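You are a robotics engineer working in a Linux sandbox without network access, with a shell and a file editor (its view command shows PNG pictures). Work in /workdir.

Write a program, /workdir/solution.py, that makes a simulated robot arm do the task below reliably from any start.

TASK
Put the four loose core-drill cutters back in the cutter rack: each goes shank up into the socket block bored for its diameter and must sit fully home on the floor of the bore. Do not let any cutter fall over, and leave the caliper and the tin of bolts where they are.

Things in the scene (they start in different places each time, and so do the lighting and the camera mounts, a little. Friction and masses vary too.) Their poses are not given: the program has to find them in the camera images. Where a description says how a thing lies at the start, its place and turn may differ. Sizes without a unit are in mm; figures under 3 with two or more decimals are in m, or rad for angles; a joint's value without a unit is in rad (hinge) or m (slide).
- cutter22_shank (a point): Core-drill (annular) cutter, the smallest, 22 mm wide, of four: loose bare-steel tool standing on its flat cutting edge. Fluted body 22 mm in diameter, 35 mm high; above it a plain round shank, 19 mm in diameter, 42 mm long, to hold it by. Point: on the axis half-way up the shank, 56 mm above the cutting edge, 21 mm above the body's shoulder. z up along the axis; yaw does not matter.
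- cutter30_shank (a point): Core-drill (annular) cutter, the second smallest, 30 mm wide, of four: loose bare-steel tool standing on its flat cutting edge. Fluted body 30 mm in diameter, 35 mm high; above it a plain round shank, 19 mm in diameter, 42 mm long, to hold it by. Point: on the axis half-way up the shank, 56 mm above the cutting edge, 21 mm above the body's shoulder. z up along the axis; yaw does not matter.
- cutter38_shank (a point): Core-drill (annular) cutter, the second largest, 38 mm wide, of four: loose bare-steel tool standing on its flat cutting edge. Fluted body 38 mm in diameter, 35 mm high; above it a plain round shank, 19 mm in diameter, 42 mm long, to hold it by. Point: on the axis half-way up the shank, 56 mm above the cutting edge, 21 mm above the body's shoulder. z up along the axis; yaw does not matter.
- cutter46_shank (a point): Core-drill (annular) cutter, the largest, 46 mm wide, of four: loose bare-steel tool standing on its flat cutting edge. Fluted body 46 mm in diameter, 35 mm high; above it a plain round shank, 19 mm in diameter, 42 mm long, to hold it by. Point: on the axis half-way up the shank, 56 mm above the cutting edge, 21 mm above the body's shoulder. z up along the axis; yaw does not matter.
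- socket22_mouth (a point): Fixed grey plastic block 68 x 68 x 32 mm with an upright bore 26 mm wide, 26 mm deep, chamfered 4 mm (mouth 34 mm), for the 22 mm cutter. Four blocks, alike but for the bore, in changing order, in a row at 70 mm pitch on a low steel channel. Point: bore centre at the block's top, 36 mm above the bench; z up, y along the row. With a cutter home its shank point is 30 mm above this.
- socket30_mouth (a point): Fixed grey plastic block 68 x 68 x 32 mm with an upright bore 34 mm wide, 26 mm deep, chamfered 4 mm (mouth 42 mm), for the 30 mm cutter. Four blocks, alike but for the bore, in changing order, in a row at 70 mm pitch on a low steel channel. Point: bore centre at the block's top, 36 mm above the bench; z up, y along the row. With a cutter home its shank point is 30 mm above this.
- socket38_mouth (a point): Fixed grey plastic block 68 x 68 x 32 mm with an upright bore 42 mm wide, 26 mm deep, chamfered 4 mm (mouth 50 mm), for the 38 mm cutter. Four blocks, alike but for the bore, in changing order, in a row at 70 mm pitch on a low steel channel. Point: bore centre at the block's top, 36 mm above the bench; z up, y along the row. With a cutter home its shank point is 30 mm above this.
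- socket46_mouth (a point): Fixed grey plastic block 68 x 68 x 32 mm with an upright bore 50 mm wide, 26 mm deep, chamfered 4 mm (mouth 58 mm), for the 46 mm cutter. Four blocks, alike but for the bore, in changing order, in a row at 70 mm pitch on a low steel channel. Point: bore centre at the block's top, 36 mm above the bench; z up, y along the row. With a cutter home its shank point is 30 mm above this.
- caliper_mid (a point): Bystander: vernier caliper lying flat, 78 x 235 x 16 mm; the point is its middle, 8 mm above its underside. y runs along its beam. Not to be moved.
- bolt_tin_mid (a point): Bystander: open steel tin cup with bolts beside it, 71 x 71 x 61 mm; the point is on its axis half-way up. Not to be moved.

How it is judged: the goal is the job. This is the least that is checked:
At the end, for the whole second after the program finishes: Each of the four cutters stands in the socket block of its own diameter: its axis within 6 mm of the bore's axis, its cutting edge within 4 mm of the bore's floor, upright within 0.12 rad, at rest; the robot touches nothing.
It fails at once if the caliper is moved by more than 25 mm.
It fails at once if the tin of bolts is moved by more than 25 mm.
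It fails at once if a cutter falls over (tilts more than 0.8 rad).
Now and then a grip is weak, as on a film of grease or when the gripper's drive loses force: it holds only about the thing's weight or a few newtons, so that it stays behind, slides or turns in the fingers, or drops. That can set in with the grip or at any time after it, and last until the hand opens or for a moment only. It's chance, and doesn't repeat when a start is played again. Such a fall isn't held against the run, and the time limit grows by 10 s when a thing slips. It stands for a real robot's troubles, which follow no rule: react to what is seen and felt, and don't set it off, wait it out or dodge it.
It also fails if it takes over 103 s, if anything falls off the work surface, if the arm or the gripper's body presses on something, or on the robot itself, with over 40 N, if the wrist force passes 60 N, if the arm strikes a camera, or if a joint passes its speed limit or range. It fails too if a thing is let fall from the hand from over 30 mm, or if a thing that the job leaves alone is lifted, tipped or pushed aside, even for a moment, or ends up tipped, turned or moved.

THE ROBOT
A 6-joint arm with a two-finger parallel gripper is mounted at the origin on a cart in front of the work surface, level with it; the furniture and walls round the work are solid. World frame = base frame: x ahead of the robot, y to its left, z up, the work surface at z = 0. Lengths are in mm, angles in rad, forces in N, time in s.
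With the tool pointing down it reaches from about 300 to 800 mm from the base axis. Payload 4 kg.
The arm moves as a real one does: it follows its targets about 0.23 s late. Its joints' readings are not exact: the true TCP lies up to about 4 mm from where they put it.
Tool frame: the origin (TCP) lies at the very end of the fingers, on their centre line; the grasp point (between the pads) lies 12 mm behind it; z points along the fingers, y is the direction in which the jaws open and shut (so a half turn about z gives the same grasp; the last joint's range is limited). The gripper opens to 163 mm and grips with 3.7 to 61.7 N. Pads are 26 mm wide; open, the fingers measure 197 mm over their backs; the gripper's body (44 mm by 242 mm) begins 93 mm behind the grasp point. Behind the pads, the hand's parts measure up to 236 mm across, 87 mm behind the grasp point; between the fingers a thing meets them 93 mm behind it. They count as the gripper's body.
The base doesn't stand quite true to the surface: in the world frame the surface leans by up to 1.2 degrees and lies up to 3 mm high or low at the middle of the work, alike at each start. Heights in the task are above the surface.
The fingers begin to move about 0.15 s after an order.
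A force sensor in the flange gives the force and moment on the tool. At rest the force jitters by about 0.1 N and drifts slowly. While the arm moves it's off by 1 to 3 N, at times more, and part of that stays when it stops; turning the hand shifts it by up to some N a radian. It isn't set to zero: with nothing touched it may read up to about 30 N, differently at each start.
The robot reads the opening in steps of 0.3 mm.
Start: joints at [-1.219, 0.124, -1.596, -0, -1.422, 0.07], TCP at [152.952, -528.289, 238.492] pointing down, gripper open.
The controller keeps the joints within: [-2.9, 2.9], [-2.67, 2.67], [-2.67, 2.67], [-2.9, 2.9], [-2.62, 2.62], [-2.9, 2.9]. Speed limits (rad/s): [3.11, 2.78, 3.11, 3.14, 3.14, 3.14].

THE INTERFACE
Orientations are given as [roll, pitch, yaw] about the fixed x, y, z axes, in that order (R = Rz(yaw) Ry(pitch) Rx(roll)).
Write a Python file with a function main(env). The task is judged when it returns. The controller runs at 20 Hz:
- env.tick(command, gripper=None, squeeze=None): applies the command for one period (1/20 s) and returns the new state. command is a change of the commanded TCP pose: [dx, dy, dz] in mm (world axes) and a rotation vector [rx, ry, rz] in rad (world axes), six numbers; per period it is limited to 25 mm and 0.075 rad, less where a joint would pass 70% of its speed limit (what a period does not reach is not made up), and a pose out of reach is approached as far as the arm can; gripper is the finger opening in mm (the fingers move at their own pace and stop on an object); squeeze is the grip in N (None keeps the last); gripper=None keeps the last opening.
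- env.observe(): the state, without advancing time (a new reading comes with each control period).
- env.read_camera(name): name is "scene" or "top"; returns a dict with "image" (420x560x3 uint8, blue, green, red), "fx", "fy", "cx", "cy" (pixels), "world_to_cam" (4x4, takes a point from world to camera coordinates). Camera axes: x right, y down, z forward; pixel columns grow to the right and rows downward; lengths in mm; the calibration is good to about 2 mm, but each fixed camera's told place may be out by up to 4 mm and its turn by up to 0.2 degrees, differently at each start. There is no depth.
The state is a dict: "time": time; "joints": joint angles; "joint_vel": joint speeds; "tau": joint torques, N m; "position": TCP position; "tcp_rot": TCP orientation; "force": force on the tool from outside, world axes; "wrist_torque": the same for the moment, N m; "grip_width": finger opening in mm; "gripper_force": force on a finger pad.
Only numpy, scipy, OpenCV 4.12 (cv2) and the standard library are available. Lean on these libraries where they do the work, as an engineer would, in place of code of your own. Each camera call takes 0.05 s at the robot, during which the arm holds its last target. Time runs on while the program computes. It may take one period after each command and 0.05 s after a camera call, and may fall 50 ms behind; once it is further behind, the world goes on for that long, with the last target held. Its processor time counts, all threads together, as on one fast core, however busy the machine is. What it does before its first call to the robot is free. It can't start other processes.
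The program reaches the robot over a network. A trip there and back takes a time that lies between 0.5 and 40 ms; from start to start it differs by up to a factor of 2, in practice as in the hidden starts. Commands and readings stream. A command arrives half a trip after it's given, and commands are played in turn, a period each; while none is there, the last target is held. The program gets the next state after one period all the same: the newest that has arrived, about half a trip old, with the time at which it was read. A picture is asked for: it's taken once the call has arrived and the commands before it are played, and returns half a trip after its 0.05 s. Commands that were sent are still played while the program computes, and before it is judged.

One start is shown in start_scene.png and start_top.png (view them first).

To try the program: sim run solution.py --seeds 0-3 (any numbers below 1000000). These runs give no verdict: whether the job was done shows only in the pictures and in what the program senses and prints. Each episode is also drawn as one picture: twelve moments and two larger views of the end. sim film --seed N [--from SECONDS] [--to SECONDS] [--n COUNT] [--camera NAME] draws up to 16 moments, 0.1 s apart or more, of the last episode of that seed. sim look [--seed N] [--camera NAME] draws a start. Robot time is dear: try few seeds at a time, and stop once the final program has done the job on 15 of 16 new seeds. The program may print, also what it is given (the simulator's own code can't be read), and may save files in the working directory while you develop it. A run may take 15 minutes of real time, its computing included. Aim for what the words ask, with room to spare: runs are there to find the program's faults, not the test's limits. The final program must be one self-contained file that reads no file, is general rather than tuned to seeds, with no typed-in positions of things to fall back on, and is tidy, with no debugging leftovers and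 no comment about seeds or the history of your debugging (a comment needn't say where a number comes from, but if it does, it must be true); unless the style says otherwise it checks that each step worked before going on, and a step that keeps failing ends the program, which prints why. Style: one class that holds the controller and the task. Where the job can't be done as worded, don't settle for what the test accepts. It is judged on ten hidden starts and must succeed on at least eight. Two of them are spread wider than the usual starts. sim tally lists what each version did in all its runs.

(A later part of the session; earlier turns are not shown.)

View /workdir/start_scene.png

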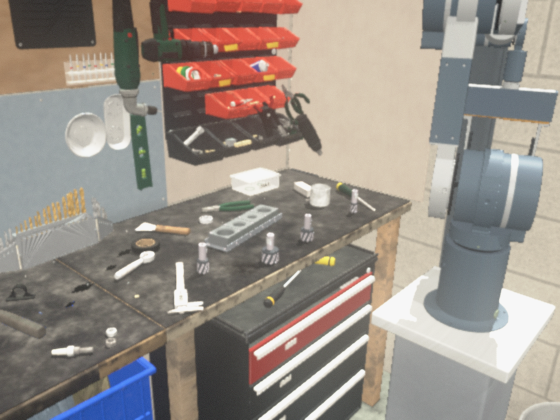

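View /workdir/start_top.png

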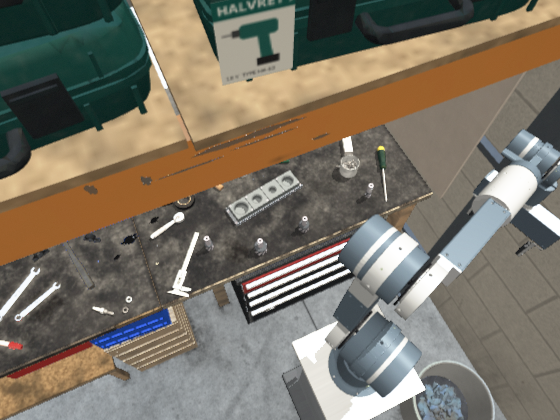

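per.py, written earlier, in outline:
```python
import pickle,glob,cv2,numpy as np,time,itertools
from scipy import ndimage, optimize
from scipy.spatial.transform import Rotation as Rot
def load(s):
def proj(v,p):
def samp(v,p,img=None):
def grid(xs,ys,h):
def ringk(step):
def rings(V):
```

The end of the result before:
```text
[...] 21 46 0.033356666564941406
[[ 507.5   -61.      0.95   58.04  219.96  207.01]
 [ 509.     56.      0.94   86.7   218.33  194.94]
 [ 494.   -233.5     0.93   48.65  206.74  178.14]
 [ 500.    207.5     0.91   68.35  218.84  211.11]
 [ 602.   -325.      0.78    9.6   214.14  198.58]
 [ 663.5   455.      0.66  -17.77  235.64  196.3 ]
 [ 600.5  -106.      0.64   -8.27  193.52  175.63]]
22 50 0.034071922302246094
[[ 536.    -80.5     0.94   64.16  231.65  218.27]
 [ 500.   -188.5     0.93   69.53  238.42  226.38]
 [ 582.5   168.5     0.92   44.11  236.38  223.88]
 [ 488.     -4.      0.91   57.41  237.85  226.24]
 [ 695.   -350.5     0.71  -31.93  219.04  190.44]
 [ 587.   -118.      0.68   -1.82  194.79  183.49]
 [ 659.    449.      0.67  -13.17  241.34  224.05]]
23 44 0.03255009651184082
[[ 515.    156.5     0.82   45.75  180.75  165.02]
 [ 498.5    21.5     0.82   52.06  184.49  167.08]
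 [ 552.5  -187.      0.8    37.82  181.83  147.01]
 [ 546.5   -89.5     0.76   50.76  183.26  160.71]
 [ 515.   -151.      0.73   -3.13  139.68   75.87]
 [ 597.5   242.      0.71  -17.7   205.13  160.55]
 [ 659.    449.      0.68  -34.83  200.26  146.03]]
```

```bash
cd /workdir; cat > crops.py <<'E'
from per import *
def bill(v,xy,a,h,img=None):
    d=np.r_[xy-v['eye'][:2],0];d/=np.linalg.norm(d);s=np.array([d[1],-d[0],0])
    return samp(v,np.r_[xy,0]+a[None,:,None]*s+h[:,None,None]*np.array([0,0,1.]),img)
if __name__=='__main__':
  rows=[];C={}
  for s in range(24):
    V=load(s);r=rings(V);r=r[np.argsort(-(r[:,2]+np.minimum(r[:,3],20)/200))][:4];r=r[np.argsort(-r[:,1])];C[s]=r[:,:2]
    t=[]
    for c in r:
        a=bill(V['scene'],c[:2],np.arange(-40,40,.62),np.arange(95,-25,-.8))
        b=samp(V['top'],grid(c[0]+np.arange(50,-45,-.62),c[1]+np.arange(40,-40,-.62),35.))
        t.append(np.vstack([a,b]))
    o=np.clip(np.hstack(t)*1.4,0,255).astype('u1');o[:,:2]=(0,255,0);cv2.putText(o,str(s),(4,18),0,.6,(0,255,0),2);rows.append(o)
  pickle.dump(C,open('C.pkl','wb'))
  for k in range(2): cv2.imwrite(f'c{k}.png',np.vstack([np.hstack(rows[k*12+r*3:k*12+r*3+3]) for r in range(4)]))
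E
python3 crops.py
```

View /workdir/c0.png

View /workdir/c1.png

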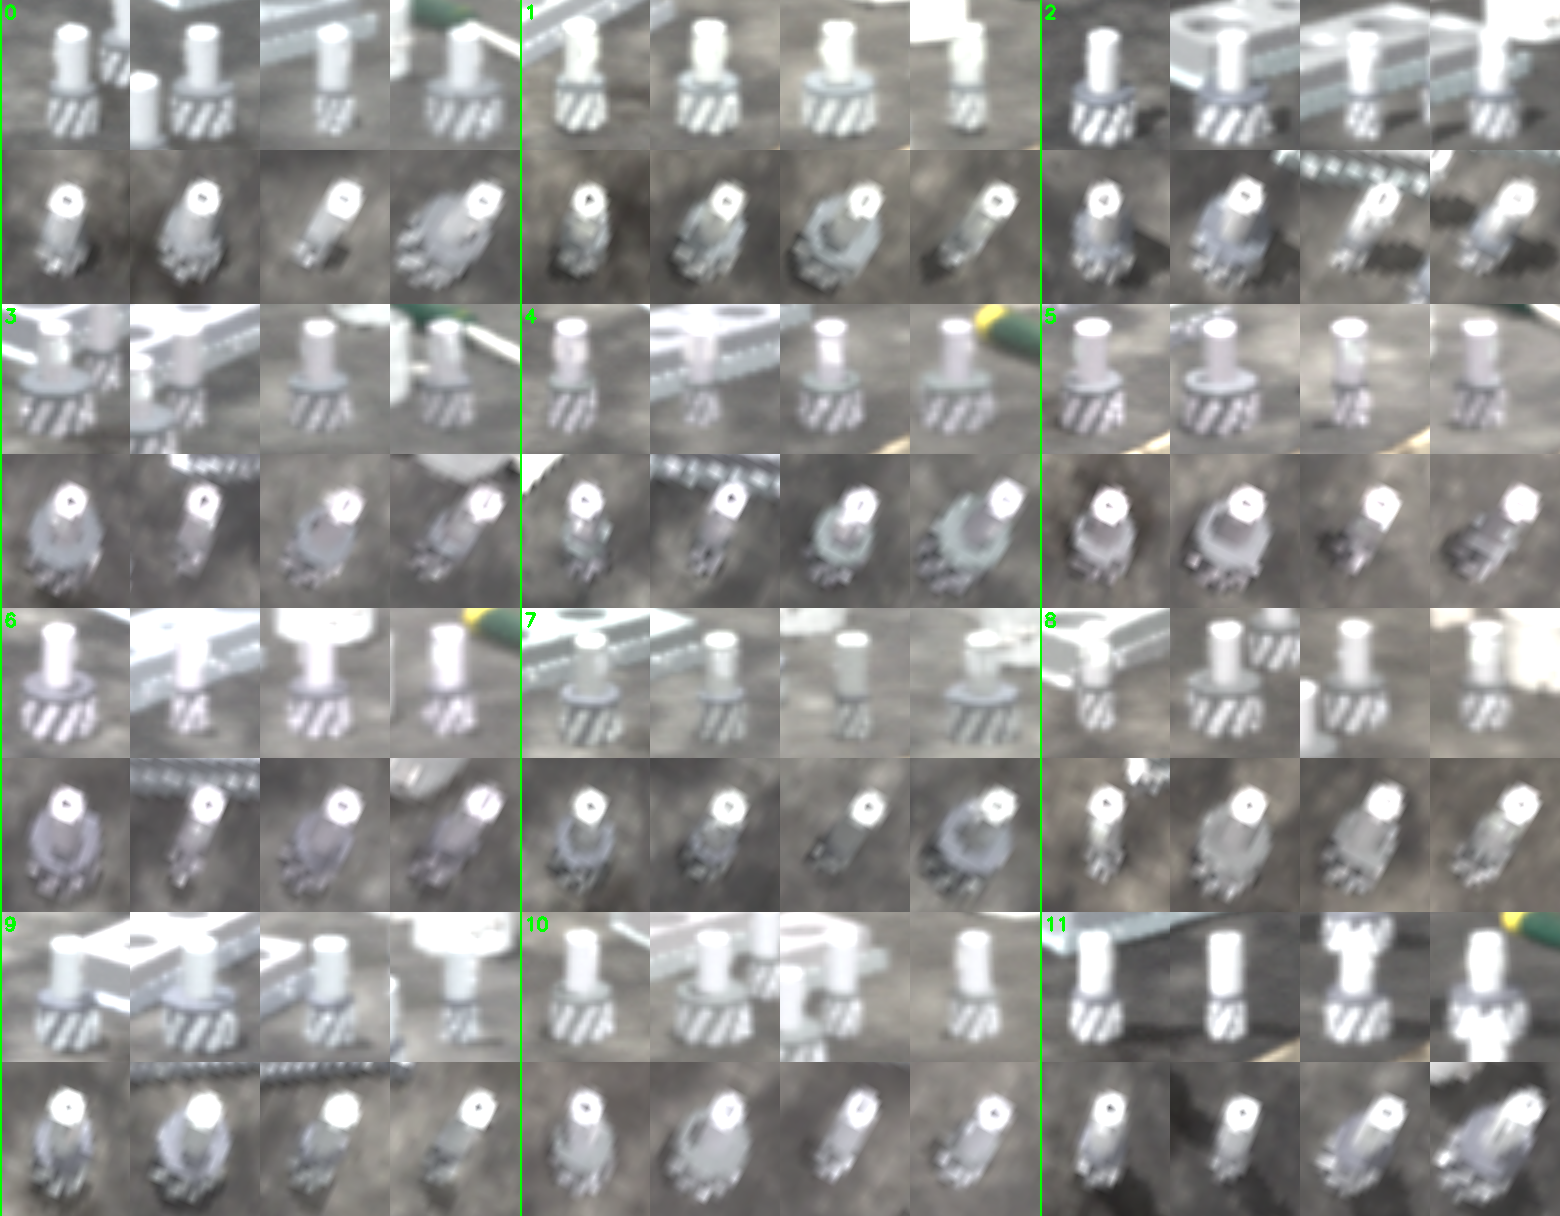

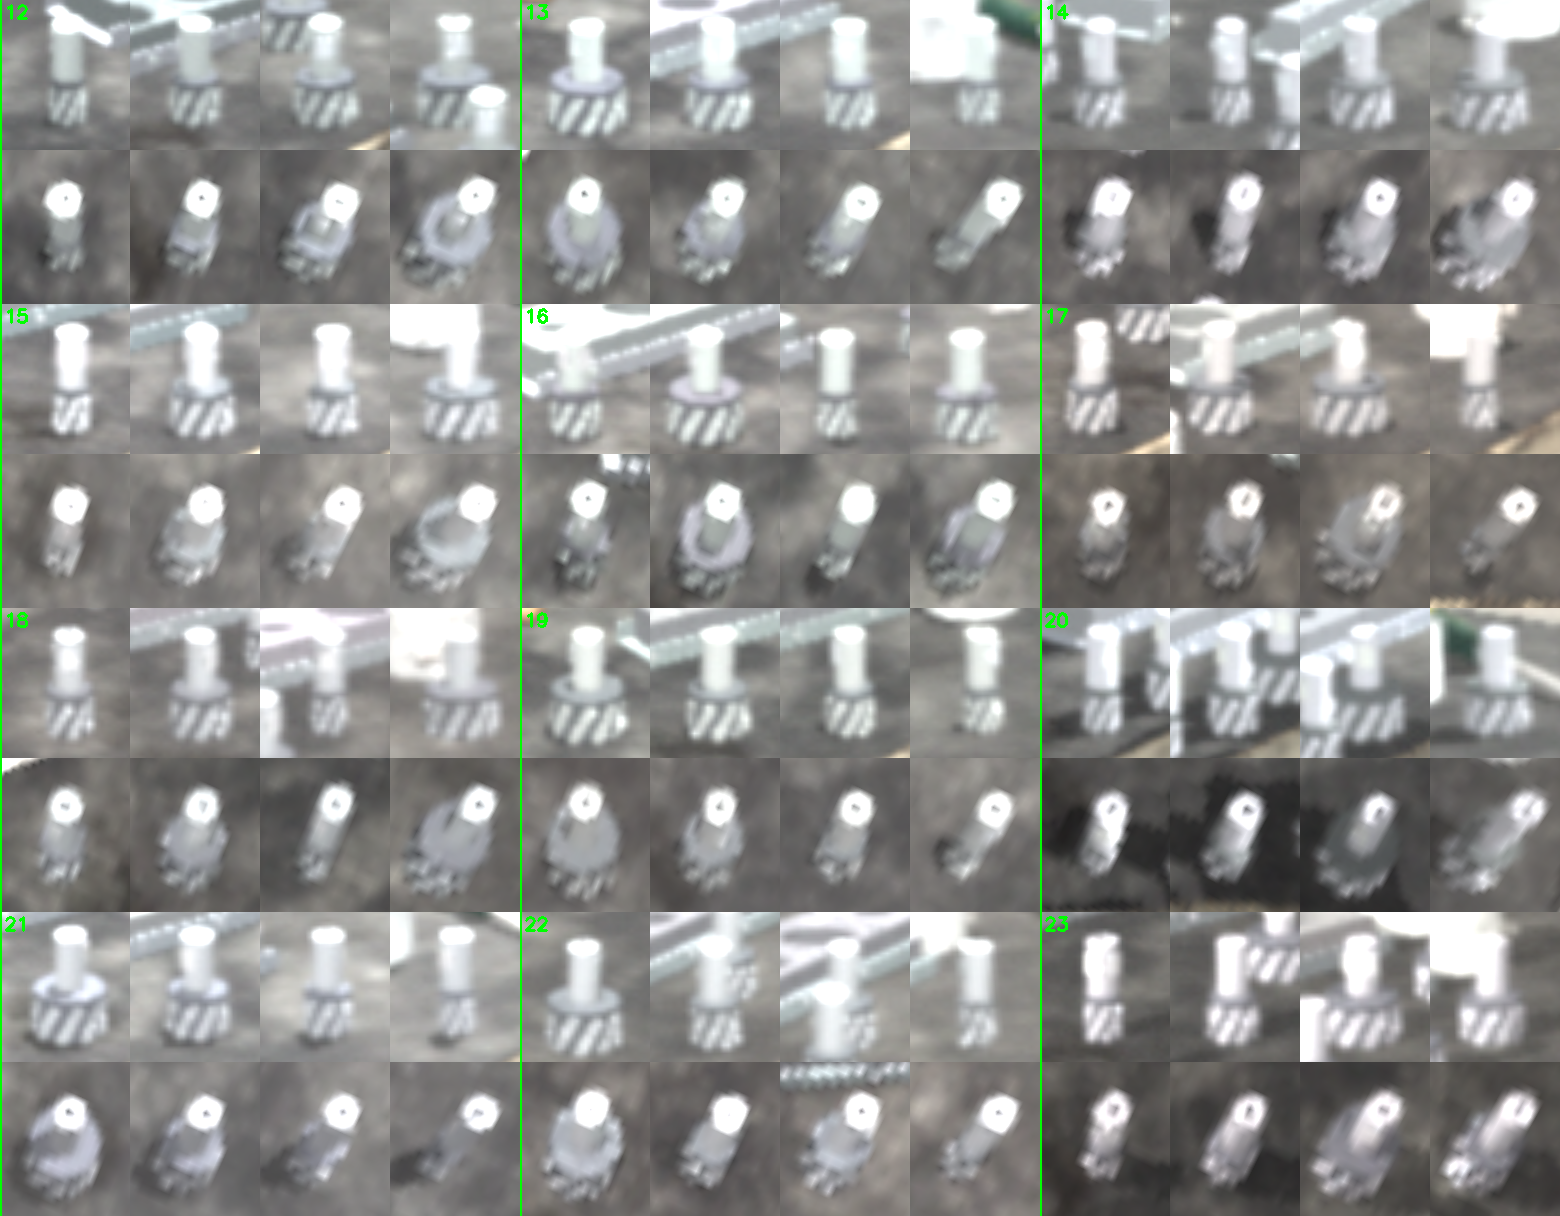

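```bash
cd /workdir; cat > size.py <<'E'
from per import *
from crops import bill
L="30,38,22,46 30,38,46,22 38,46,22,30 46,22,38,30 30,22,38,46 38,46,22,30 46,22,38,30 38,30,22,46 22,46,38,30 38,46,30,22 38,46,22,30 30,22,38,46 22,30,38,46 46,38,30,22 30,22,38,46 22,38,30,46 30,46,22,38 30,38,46,22 30,38,22,46 46,38,30,22 22,30,46,38 46,38,30,22 46,30,38,22 22,30,46,38"
L=[[int(a) for a in s.split(',')] for s in L.split()]
D=np.array([22,30,38,46])
def circle(xy,r,h,n=24):
    t=np.arange(n)*2*np.pi/n;return np.c_[xy[0]+r*np.cos(t),xy[1]+r*np.sin(t),np.full(n,h)]
def cyl(v,xy,r,h0,h1,mask=None,S=3):
    m=np.zeros(v['img'].shape[:2],'u1') if mask is None else mask
    uv=proj(v,np.r_[circle(xy,r,h0),circle(xy,r,h1)])
    cv2.fillConvexPoly(m,cv2.convexHull((uv*16).astype('i4')),1,shift=4);return m
def align(v,cs):
    g=v['img'].mean(-1);tot=0
    for c in cs:
        b=bill(v,c,np.arange(-26,27.),np.arange(98,30,-1.),g)
        a,h=np.meshgrid(np.arange(-16,17.),np.arange(88,40,-1.))
        t=np.hypot(*(c-v['eye'][:2]));t=(v['eye'][2]-77)/t
        k=((abs(a)<9.5)&(h<77+t*np.sqrt(np.maximum(90-a*a,0)))).astype('f')
        k+=((abs(a)<9.5)&(abs(h-77)<t*np.sqrt(np.maximum(90-a*a,0))))*.5
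        r=cv2.matchTemplate(b,cv2.GaussianBlur(k,(0,0),2),cv2.TM_CCOEFF_NORMED);tot=tot+r
    i,j=np.unravel_index(tot.argmax(),tot.shape)
    return j-10,10-i
def scores(V,cs):
    v=V['scene'];da,dh=align(v,cs);g=v['img'].mean(-1);S=np.zeros((4,4));S2=S.copy()
    a=np.arange(-32,33.);h=np.arange(24,-16,-1.);A,H=np.meshgrid(a,h)
    for i,c in enumerate(cs):
        m=np.zeros(g.shape,'u1')
        for j,o in enumerate(cs):
            if j!=i: cyl(v,o,22,0,35,m);cyl(v,o,11,35,79,m)
        free=bill(v,c,a,h,m.astype('f'))<.2
        b=bill(v,c,a+da,h+dh,g)
        e=np.abs(np.gradient(b,axis=0));e=cv2.GaussianBlur(e,(0,0),sigmaX=1,sigmaY=3)
        t=v['eye'][2]/np.hypot(*(c-v['eye'][:2]))
        ins=[(abs(A)<d/2)&(H>-t*np.sqrt(np.maximum(d*d/4-A*A,0)))&(H<20) for d in D]
        ref=e[ins[1]&free]
        ref=np.percentile(ref,70) if len(ref)>50 else 4
        e=np.clip(e/ref,0,1)-.5
        S[i]=[(e*(k&free)).sum() for k in ins]
        w=V['top'];d=c-w['eye'][:2];th=np.arctan2(d[1],d[0])+np.r_[np.linspace(.9,2.,8),-np.linspace(.9,2.,8)]
        for k,dd in enumerate(D):
            p=[samp(w,np.c_[c[0]+r*np.cos(th),c[1]+r*np.sin(th),th*0+33]) for r in (dd/2-2,dd/2+2)]
            df=p[0]-p[1];S2[i,k]=np.minimum(np.abs(df.mean(1))+2*np.abs(df-df.mean(1,keepdims=True)).sum(1),30).mean()
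    return S,S2,(da,dh)
def margin(S,lab):
    ps=list(itertools.permutations(range(4)));v=np.array([S[range(4),p].sum() for p in ps]);k=ps.index(tuple((np.array(lab)-22)//8))
    return v[k]-np.delete(v,k).max()
if __name__=='__main__':
  C=pickle.load(open('C.pkl','rb'))
  for s in range(24):
    S,S2,sh=scores(load(s),C[s]);print(s,sh,D[S.argmax(1)]-L[s],round(margin(S,L[s])),D[S2.argmax(1)]-L[s],round(margin(S2,L[s]),1))
E
python3 size.py
cat > rack.py <<'E'
from per import *
D=np.array([22,30,38,46]);OFF=np.array([-105,-35,35,105.])
def coarse(v):
    G=grid(np.arange(420,900,3.),np.arange(-480,480,3.),36.)
    im=samp(v,G);g=im.min(-1);best=[]
    a=np.arange(-22,23)*3.;b=np.arange(-56,57)*3.;A,Bq=np.meshgrid(a,b,indexing='ij')
    g=np.log(g+10)
    for yaw in np.arange(-.6,.61,.04):
        u=A*np.cos(yaw)+Bq*np.sin(yaw);w=-A*np.sin(yaw)+Bq*np.cos(yaw)
        r=np.hypot(u,(w+140)%70-35)
        box=(abs(u)<34)&(abs(w)<139)
        face=box&(r>27);out=(abs(u)<58)&(abs(w)<160)&~box;hole=box&(r<17)
        k=face/face.sum()-out/out.sum()*.8-hole/hole.sum()*.2
        k2=(face/face.sum()).astype('f')
        m=cv2.filter2D(g,-1,k2);sd=np.sqrt(np.maximum(cv2.filter2D(g*g,-1,k2)-m*m,0))
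        R=cv2.filter2D(g,-1,k.astype('f'))-sd
        i,j=np.unravel_index(R.argmax(),R.shape);best.append((R[i,j],G[i,j,0],G[i,j,1],yaw))
    return max(best)
def place(p,uv):
    c,s=np.cos(p[2]),np.sin(p[2]);return np.stack([p[0]+c*uv[...,0]-s*uv[...,1],p[1]+s*uv[...,0]+c*uv[...,1],uv[...,0]*0+36],-1)
t=np.arange(32)*np.pi/16;U=np.c_[np.cos(t),np.sin(t)]
def edges(radii):
    P=[];N=[]
    s=np.linspace(-30,30,16)
    for o,r in zip(OFF,radii):
        for sg in(-1,1):
            P.append(np.c_[s*0+34*sg,o+s]);N.append(np.c_[s*0+sg,s*0])
            P.append(np.c_[s,s*0+o+34*sg]);N.append(np.c_[s*0,s*0+sg])
        P.append(U*r+(0,o));N.append(-U)
    return np.vstack(P),np.vstack(N)
def fine(v,p,dl=2.):
    p=np.array(p)
    face=np.array([(a,o+b) for o in OFF for a in(-27,27) for b in(-26,-22,22,26)],float)
    col=np.median(samp(v,place(p,face)),0)
    Dm=np.clip(np.abs(v['img']-col).mean(-1)/(.25*col.mean()),0,1).astype('f')
    f=lambda p,q:ndimage.map_coordinates(Dm,proj(v,place(p,q)).T[::-1],order=1)
    for it in range(2):
        S=np.array([[(f(p,U*(d/2+6-dl-1)+(0,o))-f(p,U*(d/2+6+dl)+(0,o))).mean() for d in D] for o in OFF])
        order=optimize.linear_sum_assignment(-S)[1]
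        P,N=edges(D[order]/2+5.5)
        cost=lambda z:(f(z*(1,1,.01),P-dl*N)-f(z*(1,1,.01),P+dl*N)).mean()
        z=p/(1,1,.01)
        r=optimize.minimize(cost,z,method='Nelder-Mead',options=dict(initial_simplex=np.r_[[z],z+np.eye(3)*2],xatol=.05,fatol=1e-4));p=r.x*(1,1,.01)
    return p,order,S,-r.fun
if __name__=='__main__':
  from size import margin
  ims=[];R={}
  for s in range(24):
    V=load(s);t0=time.time();c=coarse(V['top']);t1=time.time();p,o,S,q=fine(V['top'],c[1:]);p2,o2,S2,q2=fine(V['scene'],p)
    print(s,np.array(c),p,D[o],round(margin(S,D[o]),2),round(q,2),'|',p2-p,(o2==o).all(),round(margin(S2,D[o]),2),round(q2,2),round(t1-t0,2))
    A,Bq=np.meshgrid(np.arange(55,-55,-.6),np.arange(165,-165,-.6),indexing='ij')
    im=np.clip(samp(V['top'],place(p,np.stack([A,Bq],-1)))*1.2,0,255).astype('u1')
    P,N=edges(D[o]/2+6)
    for a,b in P: im[int(round((55-a)/.6)),int(round((165-b)/.6))]=(0,0,255)
    ims.append(im)
  cv2.imwrite('z.png',np.vstack([np.hstack(ims[r*3:r*3+3]) for r in range(8)]))
E
python3 rack.py
```

View /workdir/z.png

```text
0 (np.int64(5), np.int64(-5)) [8 8 8 0] 9 [0 0 0 0] 13.9
1 (np.int64(-4), np.int64(-2)) [8 8 0 8] 30 [0 0 0 0] 21.4
2 (np.int64(-2), np.int64(-10)) [ 8  0 24 16] 19 [0 0 0 0] 15.8
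3 (np.int64(-5), np.int64(3)) [0 8 8 8] 10 [0 0 0 0] 25.2
4 (np.int64(-9), np.int64(3)) [8 8 8 0] 39 [0 0 0 0] 19.3
5 (np.int64(-9), np.int64(3)) [ 8  0 24  8] -28 [0 0 0 0] 20.0
6 (np.int64(-4), np.int64(0)) [0 8 8 8] 40 [0 0 0 0] 23.3
7 (np.int64(4), np.int64(-4)) [ 8  8 24  0] -8 [0 0 0 0] 16.6
8 (np.int64(-6), np.int64(4)) [8 0 8 0] 29 [0 0 0 0] 28.4
9 (np.int64(3), np.int64(-5)) [ 8  0 16 16] 6 [0 0 0 0] 13.2
10 (np.int64(-1), np.int64(0)) [ 8  0 16  8] 24 [ 0  0  0 -8] 11.5
11 (np.int64(-6), np.int64(-1)) [ 8  8  8 -8] -79 [0 0 0 0] 21.0
12 (np.int64(0), np.int64(3)) [16  8  8  0] -25 [0 0 0 0] 20.9
13 (np.int64(2), np.int64(0)) [ 0  8 16  8] 11 [0 0 0 0] 21.3
14 (np.int64(-3), np.int64(1)) [8 8 8 0] -3 [-8  0  0  0] 13.2
15 (np.int64(5), np.int64(-2)) [8 8 8 0] 15 [0 0 0 0] 25.0
16 (np.int64(-6), np.int64(-5)) [0 0 8 8] 14 [0 0 0 0] 19.6
17 (np.int64(-9), np.int64(0)) [ 8  8  0 16] 0 [0 0 0 0] 19.7
18 (np.int64(4), np.int64(-1)) [0 0 8 0] 4 [0 0 0 0] 18.9
19 (np.int64(3), np.int64(-1)) [0 8 8 8] -12 [0 0 0 0] 15.7
20 (np.int64(0), np.int64(2)) [24 16  0  8] -49 [  0  -8 -24 -16] 6.7
21 (np.int64(2), np.int64(3)) [ 0  8 16 24] 35 [0 0 0 0] 14.9
22 (np.int64(0), np.int64(-7)) [0 8 8 8] 4 [0 0 0 0] 21.7
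23 (np.int64(-3), np.int64(-5)) [8 8 0 0] 35 [0 0 0 0] 18.2
0 [   0.32  699.   -120.     -0.2 ] [ 696.77 -121.     -0.19] [46 38 22 30] 0.39 0.35 | [-10.25  -4.56   0.02] False -0.14 0.07 0.19
1 [  0.47 645.    66.     0.16] [644.61  67.49   0.18] [22 38 30 46] 0.65 0.39 | [-1.95  5.67 -0.  ] True 0.13 0.26 0.19
2 [  0.4  636.   -96.    -0.16] [ 633.43 -104.32   -0.16] [46 22 30 38] 0.41 0.35 | [-1.67  3.37 -0.09] False -0.23 0.05 0.18
3 [  0.44 672.    -3.     0.04] [670.85  -1.95   0.03] [30 46 22 38] 0.56 0.38 | [4.76 2.56 0.  ] True 0.13 0.23 0.19
4 [  0.4  669.   -15.    -0.16] [667.84 -15.56  -0.17] [30 22 38 46] 0.63 0.39 | [ 7.82 -2.37  0.01] True 0.04 0.11 0.2
5 [  0.48 657.    39.    -0.08] [656.82  38.7   -0.09] [38 30 46 22] 0.63 0.4 | [ 7.03 -0.07  0.  ] False -0.11 0.11 0.18
6 [  0.4  699.   -45.    -0.04] [699.62 -45.44  -0.05] [46 22 38 30] 0.63 0.4 | [ 2.15  3.69 -0.  ] False -0.35 0.22 0.18
7 [  0.42 678.    90.    -0.12] [675.92  90.3   -0.11] [22 46 30 38] 0.61 0.38 | [-0.43 -2.34  0.04] False -0.23 0.06 0.18
8 [  0.49 684.   114.     0.12] [684.4  113.93   0.11] [30 46 22 38] 0.55 0.39 | [ 9.34 -0.3   0.  ] False -0.02 0.23 0.19
9 [  0.61 627.     9.     0.12] [625.8    9.48   0.11] [46 30 38 22] 0.66 0.42 | [-4.99  1.35  0.01] False -0.0 0.08 0.19
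10 [  0.37 660.   -15.    -0.16] [658.74 -13.78  -0.14] [30 46 22 38] 0.41 0.37 | [-1.83  2.98  0.  ] False -0.5 0.19 0.18
11 [  0.41 654.   -30.    -0.2 ] [654.45 -30.03  -0.19] [38 30 22 46] 0.46 0.37 | [0.48 5.89 0.  ] True 0.05 0.17 0.19
12 [  0.47 618.    75.    -0.12] [617.14  74.98  -0.13] [30 38 46 22] 0.68 0.39 | [ 1.08 -1.63  0.  ] True 0.28 0.28 0.19
13 [  0.38 651.   -75.    -0.08] [651.17 -73.75  -0.1 ] [46 22 38 30] 0.57 0.39 | [-4.07  1.22  0.  ] False -0.55 0.24 0.19
14 [   0.38  660.   -135.      0.16] [ 657.81 -134.11    0.15] [38 46 22 30] 0.48 0.37 | [-0.92  2.46 -0.  ] False -0.14 0.21 0.19
15 [  0.46 654.    42.    -0.2 ] [654.12  43.89  -0.18] [22 46 38 30] 0.71 0.42 | [1.46 1.92 0.02] True 0.06 0.04 0.18
16 [  0.48 684.    72.    -0.08] [683.55  72.39  -0.06] [30 38 46 22] 0.61 0.41 | [0.79 0.97 0.03] False -0.32 0.04 0.19
17 [  0.39 645.   -60.    -0.04] [643.75 -59.24  -0.05] [30 38 22 46] 0.61 0.38 | [5.44 7.48 0.01] False -0.09 0.16 0.18
18 [  0.39 693.   -51.    -0.16] [691.89 -51.59  -0.17] [30 46 22 38] 0.47 0.34 | [-6.97  2.65  0.  ] False -0.68 0.16 0.18
19 [  0.34 648.    12.    -0.16] [646.63  12.84  -0.17] [22 46 38 30] 0.56 0.37 | [-5.59  1.23  0.01] False -0.26 0.23 0.19
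20 [  0.38 606.   -84.     0.  ] [605.63 -84.45   0.01] [46 38 22 30] 0.48 0.4 | [ 0.05 -0.82  0.  ] True 0.25 0.23 0.19
21 [  0.47 666.     9.    -0.16] [664.57   9.97  -0.17] [46 38 22 30] 0.62 0.4 | [-1.07 -2.53 -0.  ] False -0.05 0.25 0.19
22 [   0.39  633.   -141.      0.08] [ 630.9  -139.87    0.06] [22 46 38 30] 0.61 0.39 | [ 0.16  3.05 -0.01] False -0.11 0.06 0.19
23 [  0.45 696.   -93.    -0.16] [696.47 -94.94  -0.16] [46 30 22 38] 0.42 0.37 | [-9.07 -1.22  0.  ] False -0.18 0.08 0.19
```

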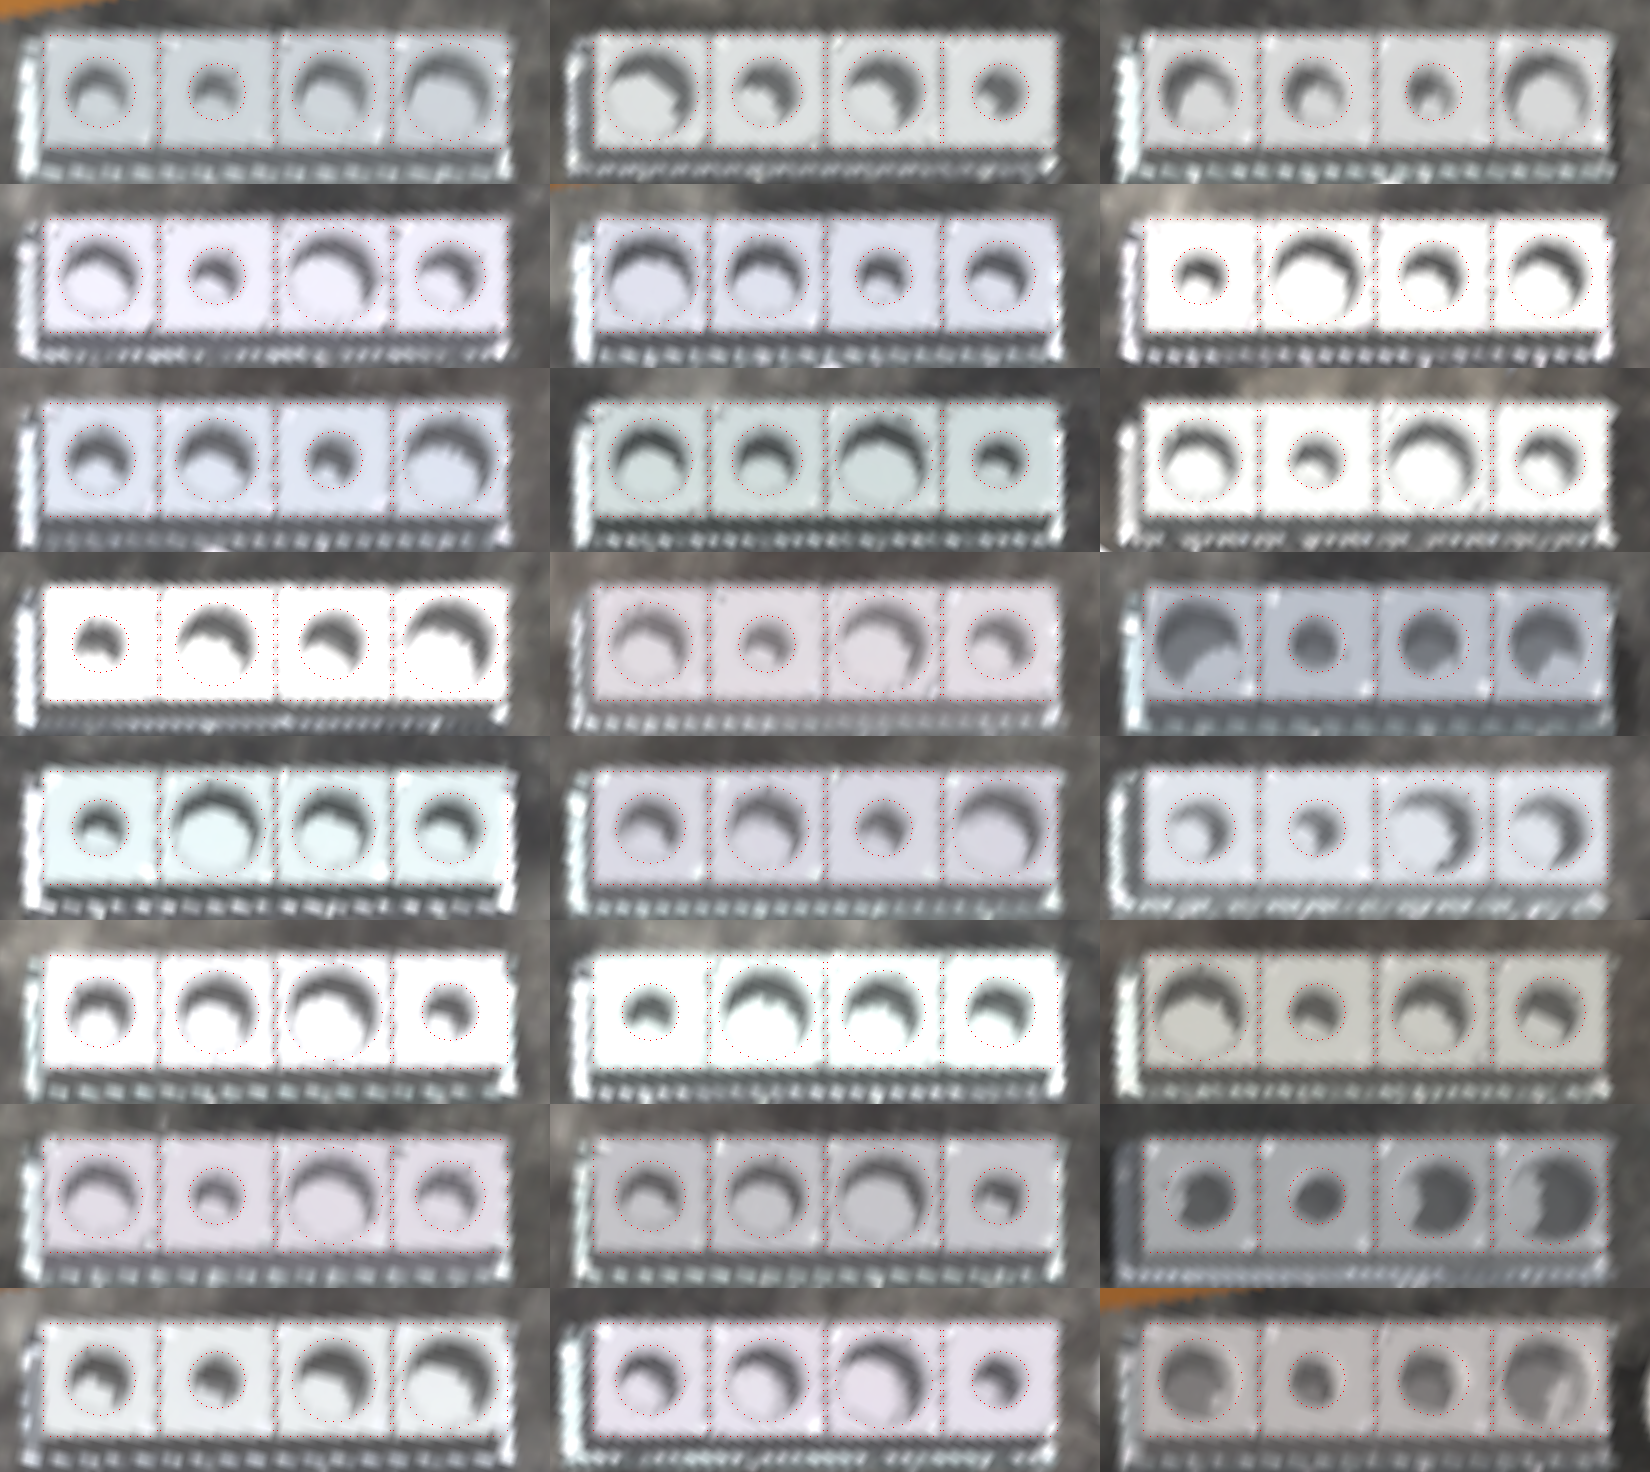

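```bash
cd /workdir; cat > t3.py <<'E'
from size import *
V=load(1);v=V['scene']
def back(v,uv,h):
    d=np.linalg.solve(v['P'][:,:3],np.r_[uv,1]);return v['eye']+d*(h-v['eye'][2])/d[2]
print('back edge',back(v,(140+750/5,160+25/5),0),back(v,(140+160/5,160+222/5),0),'front right',back(v,(140+1365/5,160+175/5),0))
# bins: triangulate over seeds
def tin(V):
    G=grid(np.arange(420,860,3.),np.arange(-520,520,3.),0.)
    a=np.arange(-17,18)*3.;r=np.hypot(*np.meshgrid(a,a))
    g=samp(V['top'],G+(0,0,61)).min(-1);g=np.minimum(g,170)
    ang=np.arange(16)*np.pi/8
    sh=lambda rad,t: ndimage.shift(g,(rad*np.cos(t)/3,rad*np.sin(t)/3),order=1,mode='nearest')
    e=np.array([sh(31,t)-sh(41,t) for t in ang])
    sc=np.clip(e,-20,30).mean(0)
    s=np.min([cv2.blur(samp(V['scene'],G+(0,0,h)).min(-1),(9,9)) for h in(15,30,45)],0)
    sc=sc+np.minimum(s,170)/8
    pk=(sc==ndimage.maximum_filter(sc,25))
    return np.array(sorted([(sc[i,j],*G[i,j,:2]) for i,j in zip(*np.nonzero(pk))])[::-1][:2])
def refine(v,c,mode):
    a=np.arange(-14,14.1,.5);A,Bq=np.meshgrid(a,a,indexing='ij');r=np.hypot(A,Bq)
    k=cv2.GaussianBlur(((r>3)&(r<9.5)).astype('f'),(0,0),3.2)
    d=c-v['eye'][:2];d/=np.linalg.norm(d);along=A*d[0]+Bq*d[1]
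    m=(r<14)&((r<7)|(along>-2)) if mode else r<14
    b=np.arange(-18,18.1,.5);g=samp(v,grid(c[0]+b,c[1]+b,77.)).mean(-1)
    R=cv2.matchTemplate(g,k,cv2.TM_CCOEFF_NORMED,mask=m.astype('f'));i,j=np.unravel_index(R.argmax(),R.shape)
    return c+(np.array([i,j])-8)*.5,R.max()
def lat(v,c):
    g=v['img'].mean(-1);b=bill(v,c,np.arange(-30,30.1,.5),np.arange(68,50,-1.),g).mean(0);d=np.gradient(b)
    s=d[:-38]-d[38:];return (s.argmax()+19)*.5-30,s.max()
C=pickle.load(open('C.pkl','rb'));E=[[],[]]
for s in range(24):
    V=load(s);t=tin(V);o=[]
    for mode in(0,1):
        cs=[refine(V['top'],c,mode) for c in C[s]];l=np.array([lat(V['scene'],c[0])[0] for c in cs]);E[mode]+=list(l-np.median(l));o.append(np.array([c[0] for c in cs]))
    print(s,t.ravel(),'near',np.linalg.norm(C[s]-t[0,1:],axis=1).min().round(),(o[1]-o[0]).ravel(),np.array([c[1] for c in cs]),l-np.median(l))
print([np.percentile(np.abs(e),[50,75,90]) for e in E])
E
python3 t3.py
```

```text
back edge [ 987.68 -548.73    0.  ] [1006.32   67.61    0.  ] front right [ 424.32 -545.79    0.  ]
0 [  45.38  630.   -349.     42.45  726.   -340.  ] near 146.0 [ 0.5  0.   1.   0.   1.  -0.5  1.  -1. ] [0.98 0.98 0.97 0.96] [-1.5 -0.5  1.   0.5]
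1 [  49.55  627.   -328.     44.66  651.    -34.  ] near 205.0 [ 0.5  0.   0.5 -0.5  1.  -0.5  0.   0. ] [0.97 0.97 0.96 0.96] [ 2.  2. -2. -2.]
2 [  46.33  627.   -331.     39.02  726.   -331.  ] near 219.0 [ 0.5 -0.5  1.  -0.5  0.5 -0.5  1.  -0.5] [0.98 0.97 0.91 0.96] [0.  0.  2.5 0. ]
3 [  50.1   606.   -322.     37.95  633.    125.  ] near 84.0 [ 0.5  0.   0.5  0.   0.5 -0.5  0.5 -0.5] [0.98 0.97 0.93 0.95] [ 0.25  2.75 -0.25 -2.25]
4 [  48.13  471.   -313.     39.17  711.   -337.  ] near 127.0 [ 0.   0.   1.  -0.5  0.5  0.   1.  -0.5] [0.97 0.92 0.96 0.94] [-0.75  1.25  0.25 -0.25]
5 [  47.92  612.   -301.     39.93  726.   -343.  ] near 128.0 [0.5 0.  0.5 0.  0.5 0.  0.5 0. ] [0.97 0.98 0.97 0.95] [-2.25 -0.25  1.25  0.25]
6 [  51.14  672.   -289.     38.29  684.    -79.  ] near 79.0 [ 1.   0.   0.5  0.   0.5  0.   0.  -0.5] [0.98 0.92 0.97 0.94] [ 0.   1.5 -2.   0. ]
7 [  47.59  630.   -283.     44.6   654.    -13.  ] near 147.0 [ 0.5  0.   0.5  0.   0.5 -0.5  0.  -0.5] [0.98 0.97 0.96 0.96] [-0.75  1.75  0.25 -0.25]
8 [  50.89  594.   -304.     37.76  654.    236.  ] near 103.0 [ 0.5  0.   0.5 -0.5  1.  -0.5  1.  -1. ] [0.98 0.97 0.94 0.97] [ 0.25  0.75 -0.25 -0.25]
9 [  48.37  633.   -307.     37.36  741.   -346.  ] near 171.0 [ 0.5 -0.5  0.  -0.5  0.  -0.5  1.  -0.5] [0.97 0.96 0.95 0.97] [-0.75 -0.25  0.25  2.75]
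10 [  43.76  609.   -328.     41.89  630.   -115.  ] near 253.0 [ 0.5  0.   1.  -0.5  1.5 -0.5  0.   0. ] [0.98 0.95 0.95 0.97] [ 0.   2.5  0.  -0.5]
11 [  46.51  663.   -259.     38.11  714.   -337.  ] near 92.0 [ 0.5 -0.5  1.  -0.5  0.5 -0.5  1.5 -2. ] [0.97 0.97 0.97 0.92] [-0.5  0.   1.5  0. ]
12 [  49.62  594.   -313.     37.83  717.   -361.  ] near 181.0 [ 0.5  0.   0.5  0.   1.   0.   1.  -0.5] [0.96 0.98 0.97 0.96] [-0.75 -1.75  0.75  1.75]
13 [  50.88  642.   -367.     40.59  723.   -340.  ] near 119.0 [ 1.   0.   0.5  0.   0.5 -0.5  1.  -0.5] [0.98 0.97 0.98 0.97] [0.  0.  0.  2.5]
14 [  46.8   597.   -346.     40.33  660.   -232.  ] near 203.0 [ 1.5 -0.5  1.  -0.5  1.  -0.5  0.5  0. ] [0.96 0.96 0.97 0.95] [-0.75  0.25 -0.25  1.75]
15 [  49.77  621.   -340.     39.4   627.    -61.  ] near 206.0 [ 0.5  0.   1.   0.   1.  -0.5  0.5 -0.5] [0.96 0.97 0.97 0.97] [-0.25 -1.25  0.25  0.75]
16 [  50.42  597.   -301.     41.65  726.   -340.  ] near 162.0 [ 0.5  0.   1.  -0.5  1.   0.   1.  -0.5] [0.97 0.97 0.94 0.97] [ 0.  -1.5  1.   0. ]
17 [  50.12  567.   -304.     42.13  615.     68.  ] near 167.0 [ 0.5  0.   0.5  0.   1.  -0.5  0.  -0.5] [0.98 0.96 0.96 0.97] [ 0.  -2.5  0.   1.5]
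18 [  50.22  633.   -277.     41.05  504.    437.  ] near 129.0 [ 0.   0.   0.5 -0.5  0.5  0.   1.  -1. ] [0.97 0.96 0.96 0.97] [-3.  0.  0.  2.]
19 [  48.15  621.   -295.     41.16  615.    -88.  ] near 216.0 [ 0.5  0.   1.  -0.5  0.5  0.   0.5  0. ] [0.97 0.96 0.98 0.98] [-0.25  0.25 -0.25  3.25]
20 [  44.33  603.   -340.     38.06  597.     29.  ] near 72.0 [ 1.   0.   1.  -0.5  0.  -0.5  0.5 -0.5] [0.95 0.97 0.87 0.94] [ 0.5 -0.5 -0.5  2. ]
21 [  47.18  633.   -334.     37.33  636.    -91.  ] near 172.0 [ 0.5  0.   0.5 -0.5  0.   0.   0.  -0.5] [0.97 0.96 0.97 0.94] [ 1.5 -1.5  2.  -2. ]
22 [  48.58  651.   -346.     41.69  627.   -241.  ] near 218.0 [ 0.5 -0.5  1.   0.   0.5  0.   1.  -0.5] [0.96 0.96 0.98 0.97] [-1.  1.  1. -1.]
23 [  45.35  666.   -292.     37.58  501.    428.  ] near 155.0 [ 1.5 -1.   0.5 -0.5  0.5 -1.   0.5 -1. ] [0.96 0.96 0.97 0.94] [ 1.75 -1.25 -0.25  0.25]
[array([0.75, 1.5 , 2.  ]), array([0.75, 1.56, 2.12])]
```

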